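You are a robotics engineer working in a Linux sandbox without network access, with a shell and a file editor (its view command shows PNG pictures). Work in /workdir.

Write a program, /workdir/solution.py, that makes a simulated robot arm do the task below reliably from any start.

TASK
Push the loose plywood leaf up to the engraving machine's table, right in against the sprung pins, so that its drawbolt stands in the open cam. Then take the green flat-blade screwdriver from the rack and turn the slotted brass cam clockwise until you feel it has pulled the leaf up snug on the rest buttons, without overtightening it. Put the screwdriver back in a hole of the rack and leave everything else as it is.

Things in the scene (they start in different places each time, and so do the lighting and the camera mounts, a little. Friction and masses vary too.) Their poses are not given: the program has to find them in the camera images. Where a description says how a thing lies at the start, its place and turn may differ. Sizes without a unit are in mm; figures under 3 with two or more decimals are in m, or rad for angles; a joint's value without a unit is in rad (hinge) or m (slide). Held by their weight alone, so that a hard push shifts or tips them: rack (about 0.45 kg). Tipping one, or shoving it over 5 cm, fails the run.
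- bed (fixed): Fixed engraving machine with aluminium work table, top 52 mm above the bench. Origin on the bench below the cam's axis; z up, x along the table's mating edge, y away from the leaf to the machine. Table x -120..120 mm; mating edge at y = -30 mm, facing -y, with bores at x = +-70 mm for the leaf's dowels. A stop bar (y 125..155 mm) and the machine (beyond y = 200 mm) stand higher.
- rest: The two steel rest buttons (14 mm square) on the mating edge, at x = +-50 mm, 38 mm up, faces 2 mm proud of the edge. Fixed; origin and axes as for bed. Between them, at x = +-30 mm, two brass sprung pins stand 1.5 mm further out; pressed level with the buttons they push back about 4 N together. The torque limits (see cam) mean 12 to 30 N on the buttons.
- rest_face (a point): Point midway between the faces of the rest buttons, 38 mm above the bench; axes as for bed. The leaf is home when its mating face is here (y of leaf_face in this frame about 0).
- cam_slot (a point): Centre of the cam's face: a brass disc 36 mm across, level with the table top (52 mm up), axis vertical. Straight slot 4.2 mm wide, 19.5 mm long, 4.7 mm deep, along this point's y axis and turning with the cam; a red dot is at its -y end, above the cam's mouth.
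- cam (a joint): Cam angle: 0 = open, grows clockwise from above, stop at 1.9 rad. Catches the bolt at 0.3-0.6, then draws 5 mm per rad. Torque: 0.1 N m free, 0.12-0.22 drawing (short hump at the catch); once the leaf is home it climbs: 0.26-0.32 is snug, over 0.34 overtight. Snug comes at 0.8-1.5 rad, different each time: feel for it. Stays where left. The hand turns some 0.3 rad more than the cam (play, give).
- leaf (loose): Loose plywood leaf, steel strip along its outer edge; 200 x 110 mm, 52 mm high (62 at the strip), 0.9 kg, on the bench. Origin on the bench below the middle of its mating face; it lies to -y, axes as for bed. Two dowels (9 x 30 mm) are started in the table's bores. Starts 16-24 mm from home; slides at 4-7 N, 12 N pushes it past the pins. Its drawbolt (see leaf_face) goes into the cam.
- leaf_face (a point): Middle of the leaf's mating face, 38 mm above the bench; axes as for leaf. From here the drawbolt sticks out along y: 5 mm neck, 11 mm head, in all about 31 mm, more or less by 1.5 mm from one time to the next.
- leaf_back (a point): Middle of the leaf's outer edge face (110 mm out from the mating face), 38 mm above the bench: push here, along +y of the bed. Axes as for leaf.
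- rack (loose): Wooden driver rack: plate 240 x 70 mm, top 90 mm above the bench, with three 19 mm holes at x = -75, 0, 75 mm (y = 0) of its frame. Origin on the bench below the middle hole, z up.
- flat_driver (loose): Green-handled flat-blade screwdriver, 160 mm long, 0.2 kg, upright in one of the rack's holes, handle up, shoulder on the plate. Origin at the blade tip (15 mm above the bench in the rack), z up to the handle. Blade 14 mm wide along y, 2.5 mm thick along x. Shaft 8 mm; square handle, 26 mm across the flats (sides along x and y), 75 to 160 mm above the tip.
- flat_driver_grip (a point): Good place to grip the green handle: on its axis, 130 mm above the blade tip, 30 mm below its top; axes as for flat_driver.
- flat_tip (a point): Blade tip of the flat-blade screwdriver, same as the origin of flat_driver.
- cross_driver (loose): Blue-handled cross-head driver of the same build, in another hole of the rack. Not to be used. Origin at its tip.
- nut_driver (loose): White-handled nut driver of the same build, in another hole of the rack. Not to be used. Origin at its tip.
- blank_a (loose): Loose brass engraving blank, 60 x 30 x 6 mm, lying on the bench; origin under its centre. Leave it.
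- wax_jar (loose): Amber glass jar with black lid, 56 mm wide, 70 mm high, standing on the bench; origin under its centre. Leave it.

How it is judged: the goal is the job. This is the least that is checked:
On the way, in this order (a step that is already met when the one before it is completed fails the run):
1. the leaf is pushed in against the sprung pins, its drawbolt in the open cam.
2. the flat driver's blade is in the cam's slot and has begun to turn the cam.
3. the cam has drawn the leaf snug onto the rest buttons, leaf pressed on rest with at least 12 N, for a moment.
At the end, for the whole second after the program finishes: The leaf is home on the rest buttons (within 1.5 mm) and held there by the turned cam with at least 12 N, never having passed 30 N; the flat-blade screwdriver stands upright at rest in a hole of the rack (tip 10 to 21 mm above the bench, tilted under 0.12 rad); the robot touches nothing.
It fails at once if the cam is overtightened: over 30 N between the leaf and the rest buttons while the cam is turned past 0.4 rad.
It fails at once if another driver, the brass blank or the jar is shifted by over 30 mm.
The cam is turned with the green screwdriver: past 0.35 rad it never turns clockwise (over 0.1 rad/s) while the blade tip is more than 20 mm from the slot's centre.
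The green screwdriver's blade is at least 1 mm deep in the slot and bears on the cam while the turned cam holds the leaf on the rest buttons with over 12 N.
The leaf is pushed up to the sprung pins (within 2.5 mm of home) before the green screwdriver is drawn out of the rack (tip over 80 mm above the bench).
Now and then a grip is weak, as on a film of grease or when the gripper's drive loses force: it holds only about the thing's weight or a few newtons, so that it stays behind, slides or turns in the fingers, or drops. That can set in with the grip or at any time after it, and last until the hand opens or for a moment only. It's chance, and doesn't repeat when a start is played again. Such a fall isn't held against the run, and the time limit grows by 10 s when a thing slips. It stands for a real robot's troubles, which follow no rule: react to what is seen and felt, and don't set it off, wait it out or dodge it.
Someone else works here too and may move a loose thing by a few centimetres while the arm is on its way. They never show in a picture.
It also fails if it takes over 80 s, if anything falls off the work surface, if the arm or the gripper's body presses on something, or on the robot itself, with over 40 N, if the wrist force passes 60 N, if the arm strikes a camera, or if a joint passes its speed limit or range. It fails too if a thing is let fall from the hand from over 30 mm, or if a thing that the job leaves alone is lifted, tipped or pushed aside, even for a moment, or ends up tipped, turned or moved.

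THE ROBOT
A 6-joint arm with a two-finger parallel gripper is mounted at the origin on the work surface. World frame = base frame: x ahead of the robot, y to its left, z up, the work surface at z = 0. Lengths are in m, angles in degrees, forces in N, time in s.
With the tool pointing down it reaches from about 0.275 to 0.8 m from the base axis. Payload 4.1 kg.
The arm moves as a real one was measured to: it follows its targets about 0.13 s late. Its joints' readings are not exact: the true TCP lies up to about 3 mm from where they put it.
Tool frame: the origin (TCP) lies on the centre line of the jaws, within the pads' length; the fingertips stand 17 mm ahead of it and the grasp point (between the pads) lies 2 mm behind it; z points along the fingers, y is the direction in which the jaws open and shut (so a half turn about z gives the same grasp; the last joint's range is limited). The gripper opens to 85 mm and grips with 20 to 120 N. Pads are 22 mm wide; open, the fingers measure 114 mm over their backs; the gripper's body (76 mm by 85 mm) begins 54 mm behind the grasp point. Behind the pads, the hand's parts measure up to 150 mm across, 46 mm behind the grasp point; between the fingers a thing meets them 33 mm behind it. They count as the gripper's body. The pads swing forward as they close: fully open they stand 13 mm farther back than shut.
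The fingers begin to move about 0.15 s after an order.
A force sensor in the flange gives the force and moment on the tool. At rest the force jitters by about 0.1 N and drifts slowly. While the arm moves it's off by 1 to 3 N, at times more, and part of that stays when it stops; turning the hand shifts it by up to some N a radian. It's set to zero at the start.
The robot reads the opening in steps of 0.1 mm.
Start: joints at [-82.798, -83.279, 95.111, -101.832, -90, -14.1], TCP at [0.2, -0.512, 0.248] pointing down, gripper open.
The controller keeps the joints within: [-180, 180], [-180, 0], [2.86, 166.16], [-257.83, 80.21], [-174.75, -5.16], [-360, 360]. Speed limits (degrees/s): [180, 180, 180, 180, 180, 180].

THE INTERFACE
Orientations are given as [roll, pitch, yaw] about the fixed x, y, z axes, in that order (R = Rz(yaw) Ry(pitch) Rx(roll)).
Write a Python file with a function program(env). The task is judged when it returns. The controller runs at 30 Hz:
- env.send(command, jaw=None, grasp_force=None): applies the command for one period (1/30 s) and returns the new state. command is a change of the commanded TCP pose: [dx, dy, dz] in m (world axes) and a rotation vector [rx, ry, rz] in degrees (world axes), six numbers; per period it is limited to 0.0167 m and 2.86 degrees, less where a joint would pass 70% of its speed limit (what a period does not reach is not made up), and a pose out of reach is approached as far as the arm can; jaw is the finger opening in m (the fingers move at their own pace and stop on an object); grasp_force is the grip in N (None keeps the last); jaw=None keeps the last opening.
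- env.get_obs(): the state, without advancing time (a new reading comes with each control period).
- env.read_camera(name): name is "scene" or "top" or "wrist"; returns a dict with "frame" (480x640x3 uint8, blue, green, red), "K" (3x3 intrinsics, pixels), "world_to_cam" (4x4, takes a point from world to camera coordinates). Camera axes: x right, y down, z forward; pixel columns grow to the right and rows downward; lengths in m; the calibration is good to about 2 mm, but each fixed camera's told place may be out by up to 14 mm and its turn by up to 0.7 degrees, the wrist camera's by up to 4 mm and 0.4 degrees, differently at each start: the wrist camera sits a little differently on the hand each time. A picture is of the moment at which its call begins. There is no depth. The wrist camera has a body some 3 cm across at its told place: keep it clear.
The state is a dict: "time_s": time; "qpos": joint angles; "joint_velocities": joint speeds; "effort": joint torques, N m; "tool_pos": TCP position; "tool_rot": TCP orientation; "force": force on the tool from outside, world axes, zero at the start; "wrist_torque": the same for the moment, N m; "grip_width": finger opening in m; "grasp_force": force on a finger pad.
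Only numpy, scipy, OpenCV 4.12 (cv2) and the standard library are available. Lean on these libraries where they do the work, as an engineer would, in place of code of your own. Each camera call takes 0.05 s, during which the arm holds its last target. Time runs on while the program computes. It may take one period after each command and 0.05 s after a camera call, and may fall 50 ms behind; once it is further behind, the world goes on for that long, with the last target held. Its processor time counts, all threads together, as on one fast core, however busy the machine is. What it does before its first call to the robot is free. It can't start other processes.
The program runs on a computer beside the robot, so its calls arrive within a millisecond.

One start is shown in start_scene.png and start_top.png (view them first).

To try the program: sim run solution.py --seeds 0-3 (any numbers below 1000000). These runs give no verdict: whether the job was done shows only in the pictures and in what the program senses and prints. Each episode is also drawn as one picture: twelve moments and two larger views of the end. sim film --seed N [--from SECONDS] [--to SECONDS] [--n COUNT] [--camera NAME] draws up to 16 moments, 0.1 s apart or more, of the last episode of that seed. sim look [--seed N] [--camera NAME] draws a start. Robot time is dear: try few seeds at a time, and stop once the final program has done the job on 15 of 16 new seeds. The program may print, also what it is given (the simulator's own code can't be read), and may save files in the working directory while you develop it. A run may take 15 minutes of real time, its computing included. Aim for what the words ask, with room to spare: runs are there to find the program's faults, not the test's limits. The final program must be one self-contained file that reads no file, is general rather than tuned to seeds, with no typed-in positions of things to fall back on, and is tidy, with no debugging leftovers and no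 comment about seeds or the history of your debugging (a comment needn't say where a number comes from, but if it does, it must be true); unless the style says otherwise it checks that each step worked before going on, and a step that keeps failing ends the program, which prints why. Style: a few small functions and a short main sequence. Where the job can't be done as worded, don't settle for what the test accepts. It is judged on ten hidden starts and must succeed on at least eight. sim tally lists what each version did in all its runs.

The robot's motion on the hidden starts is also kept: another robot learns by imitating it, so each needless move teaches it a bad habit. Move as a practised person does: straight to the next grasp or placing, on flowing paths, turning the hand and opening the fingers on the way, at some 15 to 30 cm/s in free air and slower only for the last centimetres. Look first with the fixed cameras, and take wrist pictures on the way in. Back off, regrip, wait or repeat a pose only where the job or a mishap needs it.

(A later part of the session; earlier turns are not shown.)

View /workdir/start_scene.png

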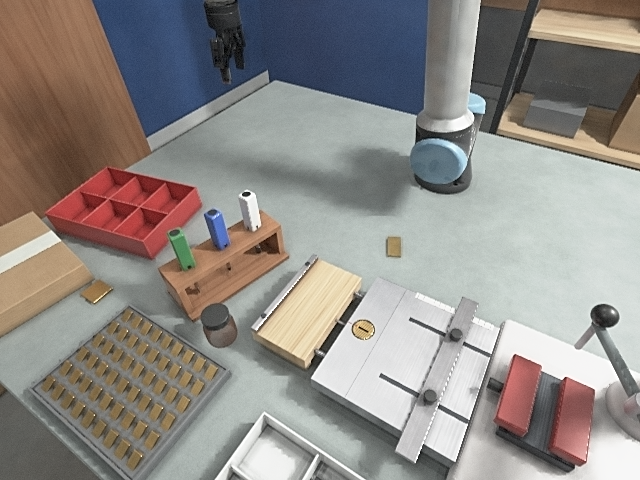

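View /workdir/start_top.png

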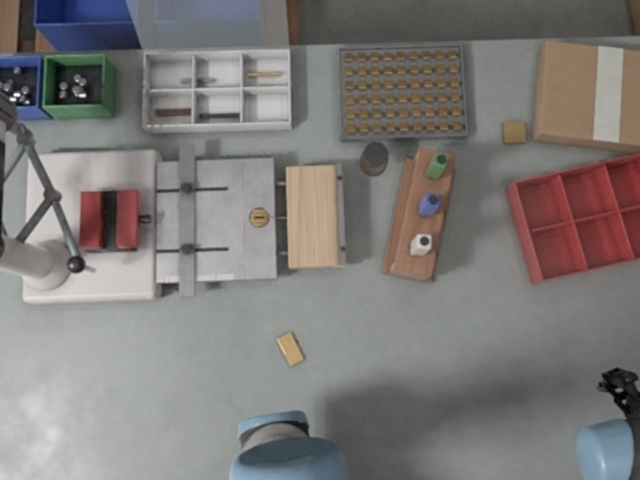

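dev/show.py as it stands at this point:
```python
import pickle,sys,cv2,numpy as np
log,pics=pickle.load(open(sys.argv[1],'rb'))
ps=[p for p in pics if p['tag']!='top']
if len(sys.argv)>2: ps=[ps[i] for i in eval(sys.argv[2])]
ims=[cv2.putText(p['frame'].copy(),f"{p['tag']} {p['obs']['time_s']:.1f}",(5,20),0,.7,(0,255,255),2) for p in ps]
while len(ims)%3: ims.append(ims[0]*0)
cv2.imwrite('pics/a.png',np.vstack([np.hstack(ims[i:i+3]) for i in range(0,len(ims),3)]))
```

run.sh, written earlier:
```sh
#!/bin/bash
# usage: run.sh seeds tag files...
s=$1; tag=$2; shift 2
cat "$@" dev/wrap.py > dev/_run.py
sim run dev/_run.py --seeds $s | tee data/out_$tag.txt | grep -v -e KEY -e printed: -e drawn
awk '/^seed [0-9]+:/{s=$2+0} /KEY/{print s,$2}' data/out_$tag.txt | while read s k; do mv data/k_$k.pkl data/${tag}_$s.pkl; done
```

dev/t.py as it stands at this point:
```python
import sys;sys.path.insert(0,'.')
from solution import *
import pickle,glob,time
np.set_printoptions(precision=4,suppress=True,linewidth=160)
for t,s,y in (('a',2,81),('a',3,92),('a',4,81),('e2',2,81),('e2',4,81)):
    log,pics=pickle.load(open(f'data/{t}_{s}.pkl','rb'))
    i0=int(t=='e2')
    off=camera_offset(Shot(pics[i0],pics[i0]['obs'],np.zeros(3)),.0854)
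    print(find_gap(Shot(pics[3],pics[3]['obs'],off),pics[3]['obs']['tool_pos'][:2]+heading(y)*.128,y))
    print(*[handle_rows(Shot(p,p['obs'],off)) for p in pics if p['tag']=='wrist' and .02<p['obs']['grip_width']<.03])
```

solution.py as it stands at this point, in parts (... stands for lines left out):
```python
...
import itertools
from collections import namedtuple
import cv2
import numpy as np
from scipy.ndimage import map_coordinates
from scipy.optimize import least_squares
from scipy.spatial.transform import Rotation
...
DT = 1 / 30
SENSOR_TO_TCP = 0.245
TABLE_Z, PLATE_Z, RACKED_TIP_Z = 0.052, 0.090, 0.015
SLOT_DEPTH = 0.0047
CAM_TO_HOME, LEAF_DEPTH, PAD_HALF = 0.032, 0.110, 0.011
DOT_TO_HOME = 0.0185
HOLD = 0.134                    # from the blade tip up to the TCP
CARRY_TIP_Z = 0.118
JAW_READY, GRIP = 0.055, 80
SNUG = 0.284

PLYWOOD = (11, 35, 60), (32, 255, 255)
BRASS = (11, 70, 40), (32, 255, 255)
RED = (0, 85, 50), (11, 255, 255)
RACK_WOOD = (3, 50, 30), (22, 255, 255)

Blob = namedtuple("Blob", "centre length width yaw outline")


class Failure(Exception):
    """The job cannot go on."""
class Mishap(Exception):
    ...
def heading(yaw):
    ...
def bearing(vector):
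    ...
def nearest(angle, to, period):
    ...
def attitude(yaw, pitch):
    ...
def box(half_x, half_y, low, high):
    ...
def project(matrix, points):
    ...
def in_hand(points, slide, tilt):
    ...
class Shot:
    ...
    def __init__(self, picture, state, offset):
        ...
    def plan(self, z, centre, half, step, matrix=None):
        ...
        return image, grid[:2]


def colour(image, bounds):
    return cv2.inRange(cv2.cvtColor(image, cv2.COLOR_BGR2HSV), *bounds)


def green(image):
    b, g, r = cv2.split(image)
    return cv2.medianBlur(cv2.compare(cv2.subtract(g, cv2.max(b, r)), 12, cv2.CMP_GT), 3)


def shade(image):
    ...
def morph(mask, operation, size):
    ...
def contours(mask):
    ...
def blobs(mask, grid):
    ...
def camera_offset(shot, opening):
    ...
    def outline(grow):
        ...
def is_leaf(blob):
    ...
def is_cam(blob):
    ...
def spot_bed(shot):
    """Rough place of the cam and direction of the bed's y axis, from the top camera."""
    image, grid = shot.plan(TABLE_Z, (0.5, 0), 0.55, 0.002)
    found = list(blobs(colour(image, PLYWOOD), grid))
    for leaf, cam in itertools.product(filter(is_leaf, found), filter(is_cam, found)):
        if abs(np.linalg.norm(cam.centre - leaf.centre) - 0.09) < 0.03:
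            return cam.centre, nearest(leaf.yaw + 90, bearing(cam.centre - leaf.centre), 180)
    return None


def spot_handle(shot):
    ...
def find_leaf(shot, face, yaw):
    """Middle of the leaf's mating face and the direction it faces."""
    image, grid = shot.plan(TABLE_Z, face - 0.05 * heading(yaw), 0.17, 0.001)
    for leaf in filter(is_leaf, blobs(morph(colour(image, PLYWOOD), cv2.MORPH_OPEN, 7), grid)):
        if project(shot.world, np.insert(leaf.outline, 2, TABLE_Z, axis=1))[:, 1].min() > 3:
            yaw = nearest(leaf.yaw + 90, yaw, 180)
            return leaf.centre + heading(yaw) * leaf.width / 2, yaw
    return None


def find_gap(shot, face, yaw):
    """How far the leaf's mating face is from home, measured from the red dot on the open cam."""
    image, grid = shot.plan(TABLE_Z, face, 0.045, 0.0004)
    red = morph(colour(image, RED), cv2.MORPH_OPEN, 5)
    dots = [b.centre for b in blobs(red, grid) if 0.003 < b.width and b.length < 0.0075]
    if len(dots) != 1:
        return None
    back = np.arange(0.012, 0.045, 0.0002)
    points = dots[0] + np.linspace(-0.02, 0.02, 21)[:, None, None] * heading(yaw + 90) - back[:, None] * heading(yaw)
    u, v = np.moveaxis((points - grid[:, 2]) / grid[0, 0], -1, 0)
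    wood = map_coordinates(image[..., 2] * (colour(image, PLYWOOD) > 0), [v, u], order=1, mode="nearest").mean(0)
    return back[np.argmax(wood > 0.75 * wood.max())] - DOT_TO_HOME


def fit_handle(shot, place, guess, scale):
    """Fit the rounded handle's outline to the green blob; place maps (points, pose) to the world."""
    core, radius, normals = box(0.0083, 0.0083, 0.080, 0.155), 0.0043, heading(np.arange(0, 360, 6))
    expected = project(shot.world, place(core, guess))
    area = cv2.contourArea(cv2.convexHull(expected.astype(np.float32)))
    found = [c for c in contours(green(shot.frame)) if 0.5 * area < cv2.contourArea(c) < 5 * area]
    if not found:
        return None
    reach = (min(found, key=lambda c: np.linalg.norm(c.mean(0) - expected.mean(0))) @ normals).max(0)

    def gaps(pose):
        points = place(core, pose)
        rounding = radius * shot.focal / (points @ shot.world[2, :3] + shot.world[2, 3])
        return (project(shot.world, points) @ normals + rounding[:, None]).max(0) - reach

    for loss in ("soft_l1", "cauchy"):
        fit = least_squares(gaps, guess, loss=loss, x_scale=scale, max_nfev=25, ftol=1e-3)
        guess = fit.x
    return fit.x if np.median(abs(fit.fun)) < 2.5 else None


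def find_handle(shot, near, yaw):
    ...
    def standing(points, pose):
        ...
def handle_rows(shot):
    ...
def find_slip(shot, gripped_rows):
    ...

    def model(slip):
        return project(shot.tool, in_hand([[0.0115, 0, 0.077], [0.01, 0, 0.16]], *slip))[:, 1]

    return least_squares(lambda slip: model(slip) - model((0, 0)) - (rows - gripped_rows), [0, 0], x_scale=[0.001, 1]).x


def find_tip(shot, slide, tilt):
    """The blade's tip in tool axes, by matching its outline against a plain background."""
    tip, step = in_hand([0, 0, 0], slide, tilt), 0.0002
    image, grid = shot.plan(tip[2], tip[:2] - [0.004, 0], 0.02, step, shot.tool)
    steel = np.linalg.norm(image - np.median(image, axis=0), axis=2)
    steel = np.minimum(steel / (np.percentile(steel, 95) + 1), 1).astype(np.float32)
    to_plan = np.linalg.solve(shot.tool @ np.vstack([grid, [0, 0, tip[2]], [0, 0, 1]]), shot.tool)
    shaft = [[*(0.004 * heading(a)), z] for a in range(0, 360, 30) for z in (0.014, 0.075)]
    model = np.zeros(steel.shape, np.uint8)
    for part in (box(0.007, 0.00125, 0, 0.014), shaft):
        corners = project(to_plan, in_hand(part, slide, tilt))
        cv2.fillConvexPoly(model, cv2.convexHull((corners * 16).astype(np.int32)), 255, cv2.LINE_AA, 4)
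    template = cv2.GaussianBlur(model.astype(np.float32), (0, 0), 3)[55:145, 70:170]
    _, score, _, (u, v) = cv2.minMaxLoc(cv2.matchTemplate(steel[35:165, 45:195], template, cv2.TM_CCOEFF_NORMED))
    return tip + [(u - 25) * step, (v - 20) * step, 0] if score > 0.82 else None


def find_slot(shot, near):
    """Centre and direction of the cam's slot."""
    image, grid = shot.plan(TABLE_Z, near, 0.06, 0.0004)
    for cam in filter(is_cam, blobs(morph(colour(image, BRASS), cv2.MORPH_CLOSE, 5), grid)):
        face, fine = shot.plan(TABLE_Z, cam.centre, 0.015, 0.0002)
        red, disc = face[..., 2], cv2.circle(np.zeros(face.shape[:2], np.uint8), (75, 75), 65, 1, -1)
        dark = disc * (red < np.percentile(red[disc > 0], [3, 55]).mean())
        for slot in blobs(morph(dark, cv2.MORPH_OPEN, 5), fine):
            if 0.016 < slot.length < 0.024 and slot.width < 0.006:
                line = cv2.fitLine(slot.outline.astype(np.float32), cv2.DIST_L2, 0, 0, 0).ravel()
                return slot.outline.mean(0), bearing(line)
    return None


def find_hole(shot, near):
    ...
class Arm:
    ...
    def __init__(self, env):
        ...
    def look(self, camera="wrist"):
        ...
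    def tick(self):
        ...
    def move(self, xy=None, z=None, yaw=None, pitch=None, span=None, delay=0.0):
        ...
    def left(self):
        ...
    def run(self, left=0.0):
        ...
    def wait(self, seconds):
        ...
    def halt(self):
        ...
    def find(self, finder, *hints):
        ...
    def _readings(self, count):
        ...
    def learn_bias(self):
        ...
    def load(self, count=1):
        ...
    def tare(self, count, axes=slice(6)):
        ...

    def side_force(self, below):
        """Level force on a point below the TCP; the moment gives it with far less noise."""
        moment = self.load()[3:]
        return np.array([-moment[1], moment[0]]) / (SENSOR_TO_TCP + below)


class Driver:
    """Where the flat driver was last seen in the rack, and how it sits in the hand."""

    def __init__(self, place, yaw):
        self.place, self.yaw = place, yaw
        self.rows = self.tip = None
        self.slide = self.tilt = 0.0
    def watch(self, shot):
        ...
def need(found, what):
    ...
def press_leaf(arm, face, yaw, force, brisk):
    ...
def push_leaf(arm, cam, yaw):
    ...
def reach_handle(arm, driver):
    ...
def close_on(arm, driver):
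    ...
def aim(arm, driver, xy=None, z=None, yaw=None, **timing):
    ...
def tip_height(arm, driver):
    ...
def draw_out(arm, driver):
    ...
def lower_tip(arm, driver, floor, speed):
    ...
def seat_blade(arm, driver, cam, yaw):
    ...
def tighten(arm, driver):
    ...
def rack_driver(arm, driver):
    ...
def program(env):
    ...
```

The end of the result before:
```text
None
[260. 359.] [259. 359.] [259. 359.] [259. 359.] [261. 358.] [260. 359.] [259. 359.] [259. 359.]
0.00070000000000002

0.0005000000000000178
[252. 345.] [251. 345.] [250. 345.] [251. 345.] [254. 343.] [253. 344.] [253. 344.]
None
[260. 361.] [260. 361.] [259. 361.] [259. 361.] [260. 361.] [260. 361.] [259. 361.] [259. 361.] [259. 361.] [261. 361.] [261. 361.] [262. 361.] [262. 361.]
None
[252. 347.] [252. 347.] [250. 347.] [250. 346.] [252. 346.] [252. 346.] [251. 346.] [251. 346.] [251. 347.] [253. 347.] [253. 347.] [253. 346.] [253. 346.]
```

```bash
cd /workdir; python3 - <<'E'
s=open('solution.py').read()
a=s.index('    red = morph(colour(image, RED)'); b=s.index('    back = np.arange(0.012')
s=s[:a]+'''    _, redness, _, dot = cv2.minMaxLoc(cv2.GaussianBlur(cv2.subtract(image[..., 2], image[..., 1]), (0, 0), 4))
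    dot = grid @ [*dot, 1]
    if redness < 35 or project(shot.world, np.r_[dot, TABLE_Z])[1] < 4:
        return None
'''+s[b:]
s=s.replace("dots[0] +","dot +").replace('RED = (0, 85, 50), (11, 255, 255)\n','')
open('solution.py','w').write(s)
E
sed 's/    dot = grid @ \[\*dot, 1\]/&; print(redness)/' solution.py > dev/sol2.py; sed 's/from solution/from sol2/' dev/t.py > dev/t2.py; python3 dev/t2.py | grep -v '^\['
```

```text
53.0
0.0005000000000000178
50.0
0.00070000000000002

53.0
0.00010000000000002021
30.0
None
32.0
None
```

```bash
cd /workdir; sed -i 's/redness < 35/redness < 38/' solution.py; dev/run.sh 5-12 b solution.py | grep -v -e '^ *File' -e '~' -e '^ *try'
```

```text
seed 5: ran (25.57 s)
  peaks (forces smoothed over 0.04 s; joint_speed as a share of its limit): {'wrist_N': 16.73, 'joint_speed': 0.4}
    gap -0.0006999999999999819
    handle (array([ 0.4504, -0.3311]), np.float64(106.87229900151482))
    handle (array([ 0.4503, -0.3312]), np.float64(105.59296086843472))
    watch [0. 0.] None
    watch [0.0002 0.4818] None
    watch [0. 0.] [-0.0012 -0.0002  0.134 ]
    slot [0.5182 0.1154] 85.32335 85.68397521972659
    touch True 0.04719749938006501
    snug 88.76669052585426 [ 0.2579 -0.6497  0.622  -0.0105 -0.0149  0.2858]
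    watch [0.0002 0.4818] None
    watch [0.0002 0.4818] None
    hole [ 0.4508 -0.3317]
    False
    True 0.01505897723818811
    (array([ 0.4519, -0.3318]), np.float64(4.776696381717379))
seed 6: ran (23.27 s)
  peaks (forces smoothed over 0.04 s; joint_speed as a share of its limit): {'wrist_N': 16.44, 'joint_speed': 0.28}
    gap 0.000300000000000019
    handle (array([ 0.55  , -0.2837]), np.float64(97.97851988878591))
    handle (array([ 0.5498, -0.2839]), np.float64(98.30688620584937))
    watch [0.0002 0.4787] None
    watch [0.0003 0.9589] None
    watch [0.0002 0.4787] [ 0.0004 -0.0002  0.134 ]
    slot [0.5238 0.0805] 85.99097 87.87889862060547
    touch True 0.04702318752031637
    snug 61.185710527881454 [ 0.7348  0.8857  1.6392 -0.0123 -0.0325  0.3036]
    watch [ 0.0006 -0.8189] None
    watch [ 0.0004 -0.172 ] None
    hole [ 0.5498 -0.2819]
    False
    True 0.015124039043699522
    (array([ 0.5497, -0.2826]), np.float64(34.03187613623959))
seed 7: ran (22.83 s)
  peaks (forces smoothed over 0.04 s; joint_speed as a share of its limit): {'wrist_N': 17.5, 'joint_speed': 0.29}
    gap 0.0005000000000000178
    handle (array([ 0.4266, -0.2236]), np.float64(97.67119813714777))
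    handle (array([ 0.4262, -0.2231]), np.float64(95.85591630966425))
    watch [0. 0.] [-0.0004 -0.0002  0.134 ]
    watch [0.0002 0.4814] None
    watch [0. 0.] [-0.0004  0.      0.134 ]
    slot [0.4822 0.1084] 81.51332 84.49958801269528
    touch True 0.04736649527330178
    snug 72.03509289519174 [-0.8786  0.9723  2.5141 -0.01    0.0427  0.2853]
    watch [ 0.0002 -0.6538] None
    watch [ 0.0002 -0.6538] None
    hole [ 0.4267 -0.2226]
    False
    True 0.015131995733210224
    (array([ 0.4267, -0.2225]), np.float64(17.98747629606747))
seed 8: ran (26.03 s)
  peaks (forces smoothed over 0.04 s; joint_speed as a share of its limit): {'wrist_N': 18.37, 'joint_speed': 0.27}
    gap 0.0009000000000000223
    handle (array([ 0.422 , -0.2381]), np.float64(82.43713290506864))
    handle (array([ 0.4219, -0.237 ]), np.float64(82.06319083977294))
    watch [-0.0002 -0.4814] None
    watch [0. 0.] [-0.0004  0.0004  0.134 ]
    watch [0. 0.] [0.0004 0.0002 0.134 ]
    slot [0.431  0.2808] -82.452545 97.12501668930054
    touch True 0.0473921235950828
    snug 75.74902472032329 [ 0.4102 -0.6514  1.3552 -0.006   0.0047  0.2897]
    watch [-0.0002 -0.4814] None
    watch [0. 0.] None
    hole [ 0.4219 -0.237 ]
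    False
    True 0.015123914692189044
    (array([ 0.421 , -0.2376]), np.float64(29.734119009276355))
seed 9: ran (5.1 s)
  peaks (forces smoothed over 0.04 s; joint_speed as a share of its limit): {'wrist_N': 0.62, 'joint_speed': 0.27}
    Traceback (most recent call last):
    program.Failure: cannot see the leaf
seed 10: ran (26.6 s)
  peaks (forces smoothed over 0.04 s; joint_speed as a share of its limit): {'wrist_N': 16.91, 'joint_speed': 0.41}
    gap 0.0009000000000000223
    handle (array([ 0.389 , -0.3575]), np.float64(108.00468901372659))
    handle (array([ 0.3888, -0.3569]), np.float64(104.92758287057597))
    watch [0. 0.] [ 0.0002 -0.0004  0.134 ]
    watch [0.0003 0.9815] None
    watch [0. 0.] [ 0.0002 -0.0004  0.134 ]
    slot [0.5945 0.1174] 81.2463 82.52843475341797
    touch True 0.04753376516403518
    snug 89.58012621797447 [-0.0393 -0.0599  0.9325  0.0302 -0.0281  0.2879]
    watch [ 0.0001 -1.1555] None
    watch [-0.0002 -0.4885] None
    hole [ 0.3898 -0.3554]
    False
    True 0.015157663865021015
    (array([ 0.389 , -0.3559]), np.float64(1.2692104436928986))
seed 11: ran (23.4 s)
  peaks (forces smoothed over 0.04 s; joint_speed as a share of its limit): {'wrist_N': 18.21, 'joint_speed': 0.32}
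    gap 0.00070000000000002
    handle (array([ 0.4677, -0.3026]), np.float64(83.00617203622102))
    handle (array([ 0.4669, -0.3   ]), np.float64(84.09715080345899))
    watch [0. 0.] None
    watch [0.0002 0.4895] [-0.003   0.0014  0.134 ]
    watch [0.0002 0.4895] [0.0006 0.     0.134 ]
    slot [0.4539 0.0267] 77.260445 80.33359527587893
    touch True 0.04705958034393101
    snug 76.51373739012294 [ 0.6427  0.4334  3.0551 -0.015  -0.001   0.2896]
    watch [0. 0.] None
    watch [0.0002 0.4895] None
    hole [ 0.4669 -0.2995]
    False
    True 0.015117863987117258
    (array([ 0.466 , -0.3002]), np.float64(9.002957928623381))
seed 12: ran (24.68 s)
  peaks (forces smoothed over 0.04 s; joint_speed as a share of its limit): {'wrist_N': 17.34, 'joint_speed': 0.25}
    gap 0.00070000000000002
    handle (array([ 0.4766, -0.234 ]), np.float64(94.22468534451824))
    handle (array([ 0.4761, -0.2341]), np.float64(93.18507457806817))
    watch [0. 0.] None
    watch [0.0003 0.9569] None
    watch [0.0002 0.4777] [ 0.0006 -0.0008  0.134 ]
    slot [0.555  0.1491] 79.99495 83.1572265625
    touch True 0.0474231430521555
    snug 84.49037634479643 [ 0.168  -0.0894  0.4632 -0.0398 -0.0115  0.3028]
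    watch [0.0002 0.4777] None
    watch [0.0003 0.9569] None
    hole [ 0.4771 -0.2331]
    False
    True 0.015119710265657144
    (array([ 0.4772, -0.2341]), np.float64(4.225973197551589))
8 run
```

```bash
cd /workdir; python3 dev/show.py data/b_9.pkl "range(1,4)"; grep drawn data/out_b.txt | head -3
```

View /workdir/pics/a.png

```text
seed 5 drawn, picture: /workdir/pics/film_30_5.png
seed 6 drawn, picture: /workdir/pics/film_30_6.png
seed 7 drawn, picture: /workdir/pics/film_30_7.png
```

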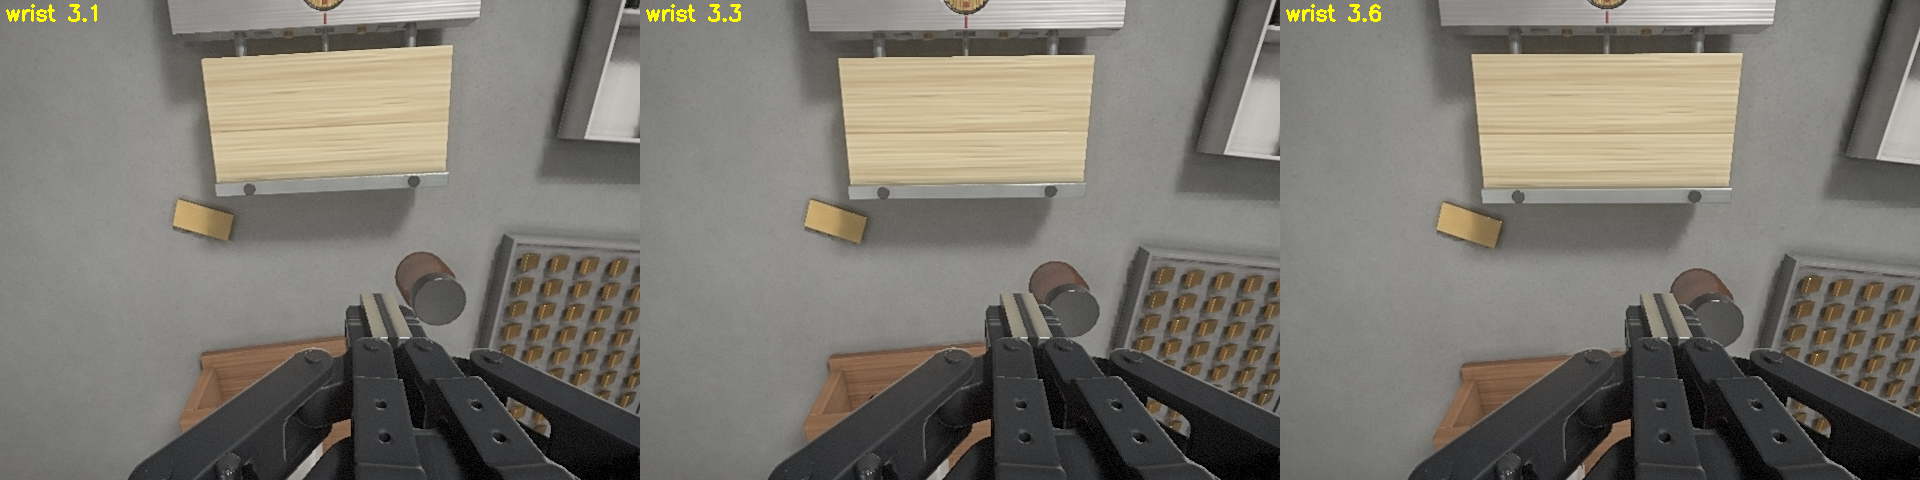

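```bash
cd /workdir; python3 - <<'E'
s=open('solution.py').read()
s=s.replace('''def green(image):''','''def plywood(image):
    """The lit top of the leaf, without the brownish shadow in front of it."""
    mask = colour(image, PLYWOOD)
    level = np.percentile(image[..., 2][mask > 0], 70) if mask.any() else 255
    return mask * (image[..., 2] > 0.68 * level)


def green(image):''')
s=s.replace("morph(colour(image, PLYWOOD), cv2.MORPH_OPEN, 7)","morph(plywood(image), cv2.MORPH_OPEN, 7)")
s=s.replace('''    found = list(blobs(colour(image, PLYWOOD), grid))
    for leaf, cam in itertools.product(filter(is_leaf, found), filter(is_cam, found)):''','''    leaves, cams = blobs(morph(plywood(image), cv2.MORPH_OPEN, 3), grid), blobs(colour(image, PLYWOOD), grid)
    for leaf, cam in itertools.product(filter(is_leaf, leaves), filter(is_cam, cams)):''')
open('solution.py','w').write(s)
E
cat > dev/t.py <<'E'
import sys;sys.path.insert(0,'.')
from solution import *
import pickle,glob,time
np.set_printoptions(precision=4,suppress=True,linewidth=160)
f3=lambda bs:[(round(b.length*1e3),round(b.width*1e3)) for b in bs]
for f in sorted(glob.glob('data/[ab]_*.pkl')):
    log,pics=pickle.load(open(f,'rb'))
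    off=camera_offset(Shot(pics[0],pics[0]['obs'],np.zeros(3)),.0854)
    top=Shot(pics[1],pics[1]['obs'],np.zeros(3)); cam,yaw=spot_bed(top)
    im,g=top.plan(TABLE_Z,(.5,0),.55,.002)
    L=f3(filter(is_leaf,blobs(morph(plywood(im),cv2.MORPH_OPEN,3),g))); C=f3(b for b in blobs(colour(im,PLYWOOD),g) if np.linalg.norm(b.centre-cam)<.005)
    im,g=top.plan(.14,(.5,0),.55,.002); G=f3(blobs(morph(green(im),cv2.MORPH_CLOSE,3),g))
    S=Shot(pics[2],pics[2]['obs'],off); face=cam-.052*heading(yaw); im,g=S.plan(TABLE_Z,face-.05*heading(yaw),.17,.001)
    print(f,off*1e3,L,C,G,f3(filter(is_leaf,blobs(morph(plywood(im),cv2.MORPH_OPEN,7),g))),find_leaf(S,face,yaw)[1]-yaw)
E
python3 dev/t.py
```

View /workdir/pics/film_30_7.png

```text
data/a_2.pkl [-3.    0.    0.25] [(208, 101)] [(38, 38)] [(134, 126), (35, 23)] [(201, 98)] 0.6016006469726562
data/a_3.pkl [ 0.5 -0.5 -2. ] [(207, 100)] [(38, 38)] [(136, 126), (40, 25)] [(200, 98)] 0.7831742763519287
data/a_4.pkl [ 0.75 -0.5   3.25] [(205, 99)] [(38, 37)] [(134, 118), (47, 25)] [(200, 99)] 1.1012344360351562
data/b_10.pkl [-2.5  -3.25  2.  ] [(206, 99)] [(38, 38)] [(128, 118), (36, 22)] [(201, 99)] 1.1197891235351562
data/b_11.pkl [-3.25  0.5   1.  ] [(204, 99)] [(38, 38)] [(136, 128), (34, 26)] [(200, 99)] 0.66180419921875
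data/b_12.pkl [ 1.25 -1.   -2.5 ] [(202, 98)] [(37, 37)] [(136, 130), (30, 26)] [(200, 99)] 0.515716552734375
data/b_5.pkl [2.75 0.25 1.5 ] [(201, 98)] [(35, 35)] [(132, 126), (44, 27)] [(200, 99)] 1.0543060302734375
data/b_6.pkl [ 0.   0.5 -3. ] [(205, 100)] [(37, 37)] [(134, 128), (34, 27)] [(200, 99)] 0.1942596435546875
data/b_7.pkl [ 0.   -1.75 -1.25] [(206, 101), (216, 89)] [(36, 36)] [(134, 128), (34, 27)] [(200, 99)] 0.8287124633789062
data/b_8.pkl [-1.   -2.   -1.25] [(205, 99)] [(38, 36)] [(134, 130), (34, 26)] [(200, 98)] 1.2084712982177734
data/b_9.pkl [ 0.    1.   -1.25] [(205, 99)] [(38, 38)] [(138, 128), (45, 28)] [(201, 99)] 0.8084111213684082
```

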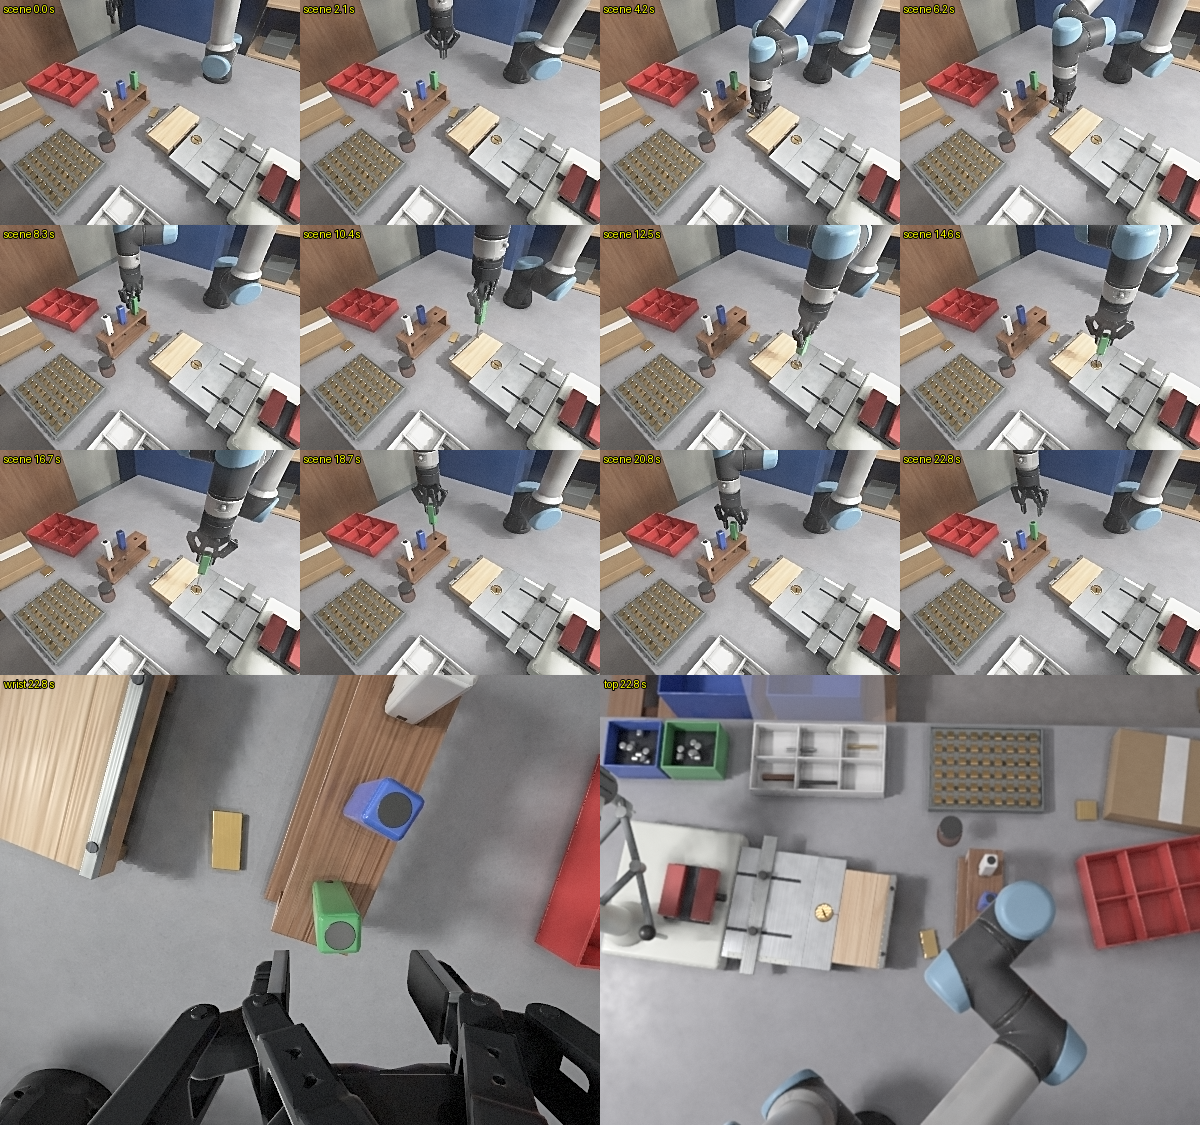

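```bash
cd /workdir; python3 - <<'E'
s=open('solution.py').read()
a=s.index('def find_tip'); b=s.index('def find_slot')
s=s[:a]+'''def find_blade(shot, slide, tilt):
    """Match the blade's outline against a plain background: score, tip in tool axes, blade's turn."""
    tip, step = in_hand([0, 0, 0], slide, tilt), 0.0002
    image, grid = shot.plan(tip[2], tip[:2] - [0.004, 0], 0.02, step, shot.tool)
    steel = np.linalg.norm(image - np.median(image, axis=0), axis=2)
    steel = np.minimum(steel / (np.percentile(steel, 95) + 1), 1).astype(np.float32)
    to_plan = np.linalg.solve(shot.tool @ np.vstack([grid, [0, 0, tip[2]], [0, 0, 1]]), shot.tool)
    shaft = [[*(0.004 * heading(a)), z] for a in range(0, 360, 30) for z in (0.014, 0.075)]
    matches = []
    for turn, blade in ((0, box(0.007, 0.00125, 0, 0.014)), (90, box(0.00125, 0.007, 0, 0.014))):
        model = np.zeros(steel.shape, np.uint8)
        for part in (blade, shaft):
            corners = project(to_plan, in_hand(part, slide, tilt))
            cv2.fillConvexPoly(model, cv2.convexHull((corners * 16).astype(np.int32)), 255, cv2.LINE_AA, 4)
        template = cv2.GaussianBlur(model.astype(np.float32), (0, 0), 3)[55:145, 70:170]
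        _, score, _, (u, v) = cv2.minMaxLoc(cv2.matchTemplate(steel[35:165, 45:195], template, cv2.TM_CCOEFF_NORMED))
        matches.append((score, tip + [(u - 25) * step, (v - 20) * step, 0], turn))
    return max(matches, key=lambda match: match[0])


'''+s[b:]
s=s.replace("np.median(abs(fit.fun)) < 2.5","np.median(abs(fit.fun)) < 1.5")
a=s.index('class Driver:')
s=s[:a]+'''class Cam:
    """What is known of the cam: its centre, the bed's and the slot's direction, and whether it is snug."""

    def __init__(self, centre, bed_yaw):
        self.centre, self.bed_yaw, self.slot_yaw = centre, bed_yaw, bed_yaw
        self.snug = False


class Driver:
    """What is known of the flat driver: its hole in the rack, and how it sits in the hand."""

    def __init__(self, place, yaw):
        self.place, self.yaw = place, yaw
        self.racked = True
        self.gripped(None)

    def gripped(self, rows):
        self.rows, self.turn = rows, 0
        self.settle(0.0, 0.0)

    def settle(self, slide, tilt):
        self.slide, self.tilt = slide, tilt
        self.tip, self.score = in_hand([0, 0, 0], slide, tilt), 0.84

    def watch(self, shot):
        """Update the blade's place in the hand from a wrist picture. True if it has slipped."""
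        slip = find_slip(shot, self.rows)
        if slip is None:
            raise Mishap("the handle is no longer where the fingers held it")
        slipped = abs(slip[0] - self.slide) > 0.0025 or abs(slip[1] - self.tilt) > 2.5
        if slipped:
            self.settle(*slip)
        blade = find_blade(shot, self.slide, self.tilt)
        print('watch', slip, blade)
        if blade[0] > self.score:
            self.score, self.tip, self.turn = blade
        return slipped


def need(found, what):
    if found is None:
        raise Failure(f"cannot see {what}")
    return found


# ---------------------------------------------------------------- the leaf

def press_leaf(arm, face, yaw, force, brisk):
    """Slide the leaf forward with the shut fingers until it pushes back. Returns where its face is."""
    ahead, reach = heading(yaw), LEAF_DEPTH + PAD_HALF
    while (push := -arm.side_force(0) @ ahead) < force:
        travel = (arm.goal[:2] - face) @ ahead + reach
        if travel > 0.045:
            raise Failure("the leaf meets no stop")
        speed = 0.006 if push > 8 else np.interp(travel, [brisk, brisk + 0.006], [0.025, 0.009])
        arm.goal[:2] += ahead * speed * DT
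        arm.tick()
    arm.wait(0.1)
    return arm.state["tool_pos"][:2] + ahead * reach


def push_leaf(arm, cam, yaw):
    """Push the leaf up to the pins and check the gap on the way up."""
    behind = LEAF_DEPTH + PAD_HALF + 0.008
    face = cam - heading(yaw) * (CAM_TO_HOME + 0.02)
    arm.jaw = 0.0
    arm.move(face - heading(yaw) * behind, yaw=yaw)
    arm.run(0.45)
    arm.move(z=HOVER_Z, span=0.7)
    arm.run(0.45)
    face, yaw = need(arm.find(find_leaf, face, yaw), "the leaf")
    for attempt, (force, brisk) in enumerate(((12, 0.008), (18, -0.012))):
        arm.move(face - heading(yaw) * behind, yaw=yaw, span=0.6)
        arm.move(z=0.05)
        arm.run()
        if attempt == 0:
            arm.learn_bias()
        face = press_leaf(arm, face, yaw, force, brisk)
        arm.move(arm.goal[:2] - heading(yaw) * 0.008)
        arm.move(z=HOVER_Z, delay=0.1)
        arm.run(0.25)
        gap = need(arm.find(find_gap, face, yaw), "the leaf against the table")
        print('gap', gap)
        if gap < 0.0025:
            return Cam(face + heading(yaw) * CAM_TO_HOME, yaw)
    raise Failure(f"the leaf sticks {gap * 1000:.0f} mm from home")


# ---------------------------------------------------------------- holding the driver

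def open_hand(arm, opening):
    arm.holding, arm.jaw = False, opening
    arm.wait(0.35)


def close_hand(arm):
    arm.jaw = 0.0
    for _ in range(45):
        width = arm.state["grip_width"]
        arm.tick()
        if arm.state["grasp_force"] > 1 and abs(width - arm.state["grip_width"]) < 0.0002:
            break
    arm.wait(0.1)
    if abs(arm.state["grip_width"] - HANDLE_WIDTH) > 0.002:
        raise Mishap("the fingers did not close on the handle's flats")
    arm.holding = True


def grip_upright(arm, driver):
    """Close on the standing driver and note how it looks between the fingers."""
    driver.racked = False
    close_hand(arm)
    driver.gripped(handle_rows(arm.look()))
    if driver.rows is None:
        raise Mishap("the green handle is not between the fingers")


def regrip(arm, driver, tip_z):
    """Stand the driver on what is under it, let go just enough to cage it, and grip it anew."""
    print("The grip is weak: taking a fresh one.")
    turn = driver.turn
    arm.move(z=tip_z + HOLD, span=0.6)
    arm.run()
    open_hand(arm, HANDLE_WIDTH + 0.01)
    grip_upright(arm, driver)
    driver.turn = turn


def aim(arm, driver, xy=None, z=None, yaw=None, **timing):
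    """Move the blade's tip, rather than the TCP, and keep the driver upright."""
    yaw = arm.goal[3] if yaw is None else yaw
    tip = attitude(yaw, driver.tilt).apply(driver.tip)
    arm.move(None if xy is None else xy - tip[:2], None if z is None else z - tip[2], yaw, driver.tilt, **timing)


def tip_height(arm, driver):
    return arm.state["tool_pos"][2] + attitude(*arm.pose[3:]).apply(driver.tip)[2]


def draw_out(arm, driver, tip_z):
    """Lift the driver from where it stands, checking early on that it comes along."""
    for _ in range(3):
        start = arm.pose[2]
        aim(arm, driver, z=CARRY_TIP_Z, span=0.85)
        while arm.state["tool_pos"][2] < start + 0.007:
            arm.tick()
        if not driver.watch(arm.look()):
            return
        arm.halt()
        regrip(arm, driver, tip_z)
    raise Failure("the driver keeps slipping out of the fingers")


def carry(arm, driver, xy, z, yaw, distance):
    """Head for a place with the tip, and look at the driver when that far from it."""
    while np.linalg.norm(arm.state["tool_pos"][:2] - arm.goal[:2]) > distance and arm.left() > 0:
        arm.tick()
    shot = arm.look()
    if driver.watch(shot):
        aim(arm, driver, xy, z, yaw)
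    return shot


def lower_tip(arm, driver, floor, speed):
    """Feel down until the driver meets something or its tip reaches the floor. Returns the tip's height."""
    arm.tare(4)
    while tip_height(arm, driver) > floor and arm.load(2)[2] < 4:
        arm.goal[2] -= speed * DT
        arm.tick()
    arm.goal[2] = arm.state["tool_pos"][2]
    return tip_height(arm, driver)


def take_driver(arm, driver):
    """Grip the green handle in the rack, following it if the rack is moved, and draw it out."""
    arm.jaw = JAW_READY
    arm.move(driver.place, HOVER_Z, driver.yaw, 0)
    for _ in range(4):
        arm.run(0.25)
        seen = arm.find(find_handle, driver.place, driver.yaw)
        print('handle', seen)
        if seen is None:
            driver.racked = False
            raise Mishap("the green handle is not where it stood")
        driver.place, driver.yaw = seen
        arm.move(driver.place, yaw=driver.yaw)
        arm.run(0.25)
        arm.move(z=RACKED_TIP_Z + HOLD, span=0.8)
        arm.run(0.55)
        seen = find_handle(arm.look(), driver.place, driver.yaw)
        print('handle', seen)
        if seen is not None and np.linalg.norm(seen[0] - driver.place) < 0.005:
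            driver.place, driver.yaw = seen
            arm.move(driver.place, yaw=driver.yaw)
            arm.run(0.15)
            grip_upright(arm, driver)
            draw_out(arm, driver, RACKED_TIP_Z)
            arm.run(0.22)
            return
        arm.halt()
        arm.move(z=HOVER_Z)
    raise Failure("the green handle does not keep its place")


# ---------------------------------------------------------------- the cam

def seat_blade(arm, driver, cam):
    """Carry the driver to the cam and set its blade on the bottom of the slot."""
    hover = TABLE_Z + 0.05
    aim(arm, driver, cam.centre, yaw=cam.slot_yaw - driver.turn)
    aim(arm, driver, z=hover, span=0.8, delay=arm.left() - 0.8)
    shot = carry(arm, driver, cam.centre, hover, None, 0.055)
    for aside in (0, 0.001, -0.001):
        cam.centre, yaw = need(find_slot(shot, cam.centre) or arm.find(find_slot, cam.centre), "the cam's slot")
        cam.slot_yaw = nearest(yaw, cam.slot_yaw, 180)
        print('slot', cam.centre, cam.slot_yaw)
        aim(arm, driver, cam.centre + aside * heading(cam.slot_yaw + 90), yaw=cam.slot_yaw - driver.turn)
        aim(arm, driver, z=TABLE_Z + 0.003, span=0.75, delay=max(0, arm.left() - 0.5))
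        arm.run()
        arm.wait(0.07)
        h = lower_tip(arm, driver, TABLE_Z - SLOT_DEPTH - 0.002, 0.008)
        print('touch', h)
        if h < TABLE_Z - SLOT_DEPTH / 2:
            arm.goal[2] += 0.0005
            return
        print("The blade missed the slot: looking again.")
        aim(arm, driver, cam.centre - 0.02 * heading(arm.goal[3]), span=0.5, delay=0.15)
        aim(arm, driver, z=hover)
        arm.run()
        shot = arm.look()
        driver.watch(shot)
    raise Mishap("the blade does not enter the slot")


def turn_blade(arm, driver, rate):
    """One period of turning about the blade's axis, giving way to any side load on it."""
    before = attitude(*arm.goal[3:]).apply(driver.tip)
    arm.goal[3] += rate * DT
    arm.goal[:3] += before - attitude(*arm.goal[3:]).apply(driver.tip)
    arm.goal[:2] += np.clip(0.002 * arm.side_force(driver.tip[2]), -0.005, 0.005) * DT
    arm.tick()


def ease_off(arm, driver):
    """Turn back within the play until the blade no longer bears on the slot."""
    for _ in range(15):
        if arm.load(2)[5] < 0.07 and arm.state["grip_width"] < HANDLE_WIDTH + 0.0005:
            break
        turn_blade(arm, driver, 25)


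def turn_until_snug(arm, driver, cam):
    """Turn clockwise, slower as the torque nears snug. False if the handle turns in the fingers."""
    start, width = arm.goal[3], arm.state["grip_width"]
    while (torque := arm.load(3)[5]) < SNUG:
        if arm.state["grip_width"] > width + 0.0008:
            return False
        if start - arm.goal[3] > 30 and arm.load(10)[5] < 0.04:
            raise Mishap("the blade turns without the cam")
        if cam.bed_yaw - driver.turn - arm.goal[3] > MAX_TURN:
            raise Mishap("the cam turns on without coming snug")
        turn_blade(arm, driver, -np.clip(170 * (SNUG - torque), 4, 35))
    arm.wait(0.3)
    print('snug', start - arm.goal[3], arm.load(6))
    return True


def tighten(arm, driver, cam):
    for _ in range(4):
        firm = turn_until_snug(arm, driver, cam)
        cam.snug = firm and arm.load(6)[5] > SNUG - 0.01
        if firm and not cam.snug:
            continue
        ease_off(arm, driver)
        cam.slot_yaw = arm.goal[3] + driver.turn
        if cam.snug:
            draw_out(arm, driver, TABLE_Z - SLOT_DEPTH)
            return
        regrip(arm, driver, TABLE_Z - SLOT_DEPTH)
    raise Mishap("the torque on the cam does not hold")


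# ---------------------------------------------------------------- back to the rack

def rack_driver(arm, driver):
    """Stand the driver in the rack's empty hole, let go, and check that it stands there."""
    aim(arm, driver, z=CARRY_TIP_Z)
    while tip_height(arm, driver) < TABLE_Z + 0.008 or (arm.left() > 0.25 and False):
        arm.tick()
    aim(arm, driver, driver.place)
    hole = find_hole(carry(arm, driver, driver.place, CARRY_TIP_Z, None, 0.13), driver.place)
    print('hole', hole)
    if hole is not None:
        driver.place = hole
        aim(arm, driver, hole, span=max(0.5, arm.left()))
    for _ in range(3):
        hole = find_hole(carry(arm, driver, driver.place, CARRY_TIP_Z, None, 0.025), driver.place)
        driver.place = hole if hole is not None else need(arm.find(find_hole, driver.place), "the rack's empty hole")
        print('hole', hole)
        aim(arm, driver, driver.place)
        aim(arm, driver, z=PLATE_Z + 0.004, span=0.5, delay=max(0, arm.left() - 0.3))
        arm.run()
        if lower_tip(arm, driver, PLATE_Z - 0.004, 0.015) < PLATE_Z - 0.003:
            break
        print("The blade missed the hole: looking again.")
        aim(arm, driver, z=CARRY_TIP_Z)
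        arm.run()
    else:
        raise Failure("the blade does not enter the rack's hole")
    aim(arm, driver, z=RACKED_TIP_Z + 0.003)
    arm.run()
    print('rest', lower_tip(arm, driver, RACKED_TIP_Z - 0.002, 0.012))
    open_hand(arm, JAW_READY)
    arm.move(z=HOVER_Z)
    arm.run()
    seen = arm.find(find_handle, driver.place, driver.yaw)
    print('stands', seen)
    if seen is None:
        raise Mishap("the driver does not stand in the rack")
    driver.racked, (driver.place, driver.yaw) = True, seen


def retrieve(arm, driver):
    open_hand(arm, 0.085)
    arm.move(z=0.33)
    arm.run()
    arm.wait(0.5)
    raise Failure("dropped")


def do_job(arm):
    top = arm.look("top")
    centre, yaw = need(spot_bed(top), "the leaf and the cam")
    driver = Driver(need(spot_handle(top), "the green handle"), 90)
    cam = push_leaf(arm, centre, yaw)
    for _ in range(6):
        try:
            if driver.racked:
                take_driver(arm, driver)
                seat_blade(arm, driver, cam)
                tighten(arm, driver, cam)
            if not arm.holding:
                retrieve(arm, driver)
            if arm.holding:
                rack_driver(arm, driver)
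        except Mishap as mishap:
            print(f"Mishap: {mishap}.", arm.state['time_s'])
            arm.halt()
        if cam.snug and driver.racked:
            return
    raise Failure("too many mishaps")


def program(env):
    try:
        do_job(Arm(env))
        print("Done: the leaf is drawn snug and the driver is back in the rack.")
    except Failure as failure:
        print(f"Stopped: {failure}.")
'''
s=s.replace("CARRY_TIP_Z = 0.118","CARRY_TIP_Z, HOVER_Z = 0.118, 0.225\nHANDLE_WIDTH = 0.0257\nMAX_TURN = 120")
open('solution.py','w').write(s)
E
cat > dev/inject.py <<'E'

# fault injection for development: loosen the jaws at a chosen moment
_p0 = program
class _Inj:
    def __init__(s, env): s.e=env; s.t0=None; s.state=0; s.n=0; s.key=None
    def get_obs(s): return s.e.get_obs()
    def read_camera(s,n):
        c=s.e.read_camera(n)
        if n=='top' and s.key is None: s.key=int(abs(c['world_to_cam'][0,3])*1e5); s.when,s.ticks,s.open=PLAN[s.key%len(PLAN)]; print('INJECT',s.when,s.ticks,s.open)
        return c
    def send(s,c,jaw=None,grasp_force=None):
        o=s.e.get_obs()
        if s.t0 is None and o['grasp_force']>20 and o['grip_width']>.02: s.t0=o['time_s']
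        if s.state==0 and s.t0 is not None and eval(s.when,{},dict(t=o['time_s']-s.t0,yaw=o['tool_rot'][2],x=o['tool_pos'][0],y=o['tool_pos'][1],z=o['tool_pos'][2],vz=c[2],rz=c[5])): s.state=1; print('inject at',o['time_s'])
        if s.state==1:
            s.n+=1
            if jaw>.03 or s.n>s.ticks: s.state=2
            else: jaw=s.open
        o=s.e.send(c,jaw,grasp_force)
        return o
def program(env): _p0(_Inj(env))
E
cat > dev/go.sh <<'E'
#!/bin/bash
# go.sh seeds tag "plan"
echo "PLAN=$3" > dev/_plan.py; dev/run.sh $1 $2 solution.py dev/_plan.py dev/inject.py | grep -v -e '~' -e '^ *try'
E
chmod +x dev/go.sh
dev/go.sh 9 c "[('t>.2',60,.028)]"; dev/go.sh 13 c "[('t>5 and rz>.1',60,.028)]"; dev/go.sh 14-17 d "[('t>1.4',12,.03),('t>1.9',12,.03),('t>7 and z>.24',12,.03)]"
```

```text
seed 9: ran (27.1 s)
  peaks (forces smoothed over 0.04 s; joint_speed as a share of its limit): {'wrist_N': 16.6, 'joint_speed': 0.41}
    INJECT t>.2 60 0.028
    gap 0.001100000000000021
    handle (array([ 0.6075, -0.2865]), np.float64(107.45330741962178))
    handle (array([ 0.6067, -0.2855]), np.float64(108.33232271856679))
    inject at 8.9833
    watch [0.0073 0.1952] (0.331620991230011, array([-0.0045,  0.004 ,  0.1413]), 0)
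    The grip is weak: taking a fresh one.
    watch [ 0.0072 -0.2763] (0.3657960295677185, array([-0.0053,  0.004 ,  0.1412]), 0)
    The grip is weak: taking a fresh one.
    watch [0. 0.] (0.3701668679714203, array([-0.0022,  0.004 ,  0.134 ]), 90)
    watch [ 0.0004 -0.175 ] (0.975101113319397, array([0.0014, 0.    , 0.134 ]), 0)
    slot [0.5213 0.0946] 96.19474029541016
    touch 0.04691904348060402
    snug 73.65840785469783 [-0.7031  0.4116  2.7783 -0.0247 -0.0229  0.2973]
    watch [ 0.0004 -0.175 ] (0.45213040709495544, array([ 0.005, -0.002,  0.134]), 0)
    watch [0.0007 0.7869] (0.9025890827178955, array([0.0016, 0.0002, 0.134 ]), 0)
    hole [ 0.6082 -0.285 ]
    watch [0. 0.] (0.450203537940979, array([-0.0028,  0.0012,  0.134 ]), 0)
    hole [ 0.6072 -0.2845]
    rest 0.015179837204080254
    stands (array([ 0.6068, -0.2852]), np.float64(119.69344056281412))
1 run
seed 13: ran (24.7 s)
  peaks (forces smoothed over 0.04 s; joint_speed as a share of its limit): {'wrist_N': 16.81, 'joint_speed': 0.25}
    INJECT t>5 and rz>.1 60 0.028
    gap 0.0005000000000000178
    handle (array([ 0.4662, -0.1706]), np.float64(75.56075675809642))
    handle (array([ 0.4657, -0.1712]), np.float64(77.4999735010264))
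    watch [0. 0.] (0.45248594880104065, array([-0.001,  0.004,  0.134]), 90)
    watch [ 0.0004 -0.1737] (0.8985881805419922, array([ 0.001 , -0.0002,  0.134 ]), 0)
    slot [0.5678 0.1388] 81.79000854492188
    touch 0.04764535857212196
    snug 86.09792915623524 [-0.3289  0.6875  0.7549 -0.0079 -0.0106  0.2779]
    inject at 15.9167
    watch [0.0062 0.0928] (0.4960932433605194, array([-0.0014,  0.004 ,  0.1402]), 0)
    The grip is weak: taking a fresh one.
    watch [0. 0.] (0.4850062131881714, array([ 0.005 , -0.0016,  0.134 ]), 0)
    watch [0. 0.] (0.9065062403678894, array([ 0.0006, -0.0002,  0.134 ]), 0)
    hole [ 0.4672 -0.1707]
    watch [-0.0004  0.1739] (0.6536802053451538, array([-0.001,  0.   ,  0.134]), 0)
    hole [ 0.4667 -0.1717]
    rest 0.015018698589035151
    stands (array([ 0.4652, -0.1725]), np.float64(97.29747897727702))
1 run
seed 14: ran (22.78 s)
  peaks (forces smoothed over 0.04 s; joint_speed as a share of its limit): {'wrist_N': 16.24, 'joint_speed': 0.4}
    INJECT t>7 and z>.24 12 0.03
    gap 0.0005000000000000178
    handle (array([ 0.399 , -0.2976]), np.float64(103.65354580851323))
    handle (array([ 0.399 , -0.2973]), np.float64(102.45676803228656))
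    watch [0.0002 0.4847] (0.3550848364830017, array([-0.0048,  0.004 ,  0.134 ]), 0)
    watch [0.0006 0.3062] (0.9538258910179138, array([ 0.0012, -0.0008,  0.134 ]), 0)
    slot [0.5033 0.204 ] 97.51268768310547
    touch 0.04748987952025302
    snug 78.02989585791327 [ 0.0954  1.1859  1.9209 -0.0043 -0.0238  0.3042]
    watch [0.0007 0.7912] (0.5265668630599976, array([ 0.005 , -0.0028,  0.134 ]), 0)
    inject at 19.1667
    Mishap: the driver fell out of the fingers. 19.8
    Stopped: dropped.
seed 15: ran (14.25 s)
  peaks (forces smoothed over 0.04 s; joint_speed as a share of its limit): {'wrist_N': 17.11, 'joint_speed': 0.24}
    INJECT t>1.4 12 0.03
    gap 0.001100000000000021
    handle (array([ 0.5638, -0.2615]), np.float64(95.46188693666687))
    handle (array([ 0.5625, -0.2589]), np.float64(95.01310013547445))
    watch [0.0002 0.4784] (0.459503173828125, array([-0.005,  0.004,  0.134]), 0)
    inject at 10.6333
    Mishap: the driver fell out of the fingers. 11.2667
    Stopped: dropped.
seed 16: stopped at 12.42 s: the force at the wrist passed 60 N (12.42 s)
  peaks (forces smoothed over 0.04 s; joint_speed as a share of its limit): {'wrist_N': 65.19, 'joint_speed': 0.27}
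    INJECT t>1.9 12 0.03
    gap 0.0005000000000000178
    handle (array([ 0.4237, -0.2255]), np.float64(84.81920424015937))
    handle (array([ 0.4232, -0.2254]), np.float64(88.19565001370938))
    watch [ 0.0069 -0.2635] (0.3628759980201721, array([0.0004, 0.004 , 0.1409]), 90)
    The grip is weak: taking a fresh one.
    inject at 11.7167
    watch [ 0.0069 -0.2635] (0.36104753613471985, array([-0.0052,  0.004 ,  0.1409]), 0)
    The grip is weak: taking a fresh one.
seed 17: ran (14.35 s)
  peaks (forces smoothed over 0.04 s; joint_speed as a share of its limit): {'wrist_N': 15.43, 'joint_speed': 0.43}
    INJECT t>1.4 12 0.03
    gap 0.0005000000000000178
    handle (array([ 0.4052, -0.1876]), np.float64(112.4231019161206))
    handle (array([ 0.4048, -0.1876]), np.float64(110.50252767091155))
    watch [0. 0.] (0.3991924524307251, array([0.0018, 0.004 , 0.134 ]), 90)
    inject at 10.7333
    Mishap: the driver fell out of the fingers. 11.3667
    Stopped: dropped.
4 run
```

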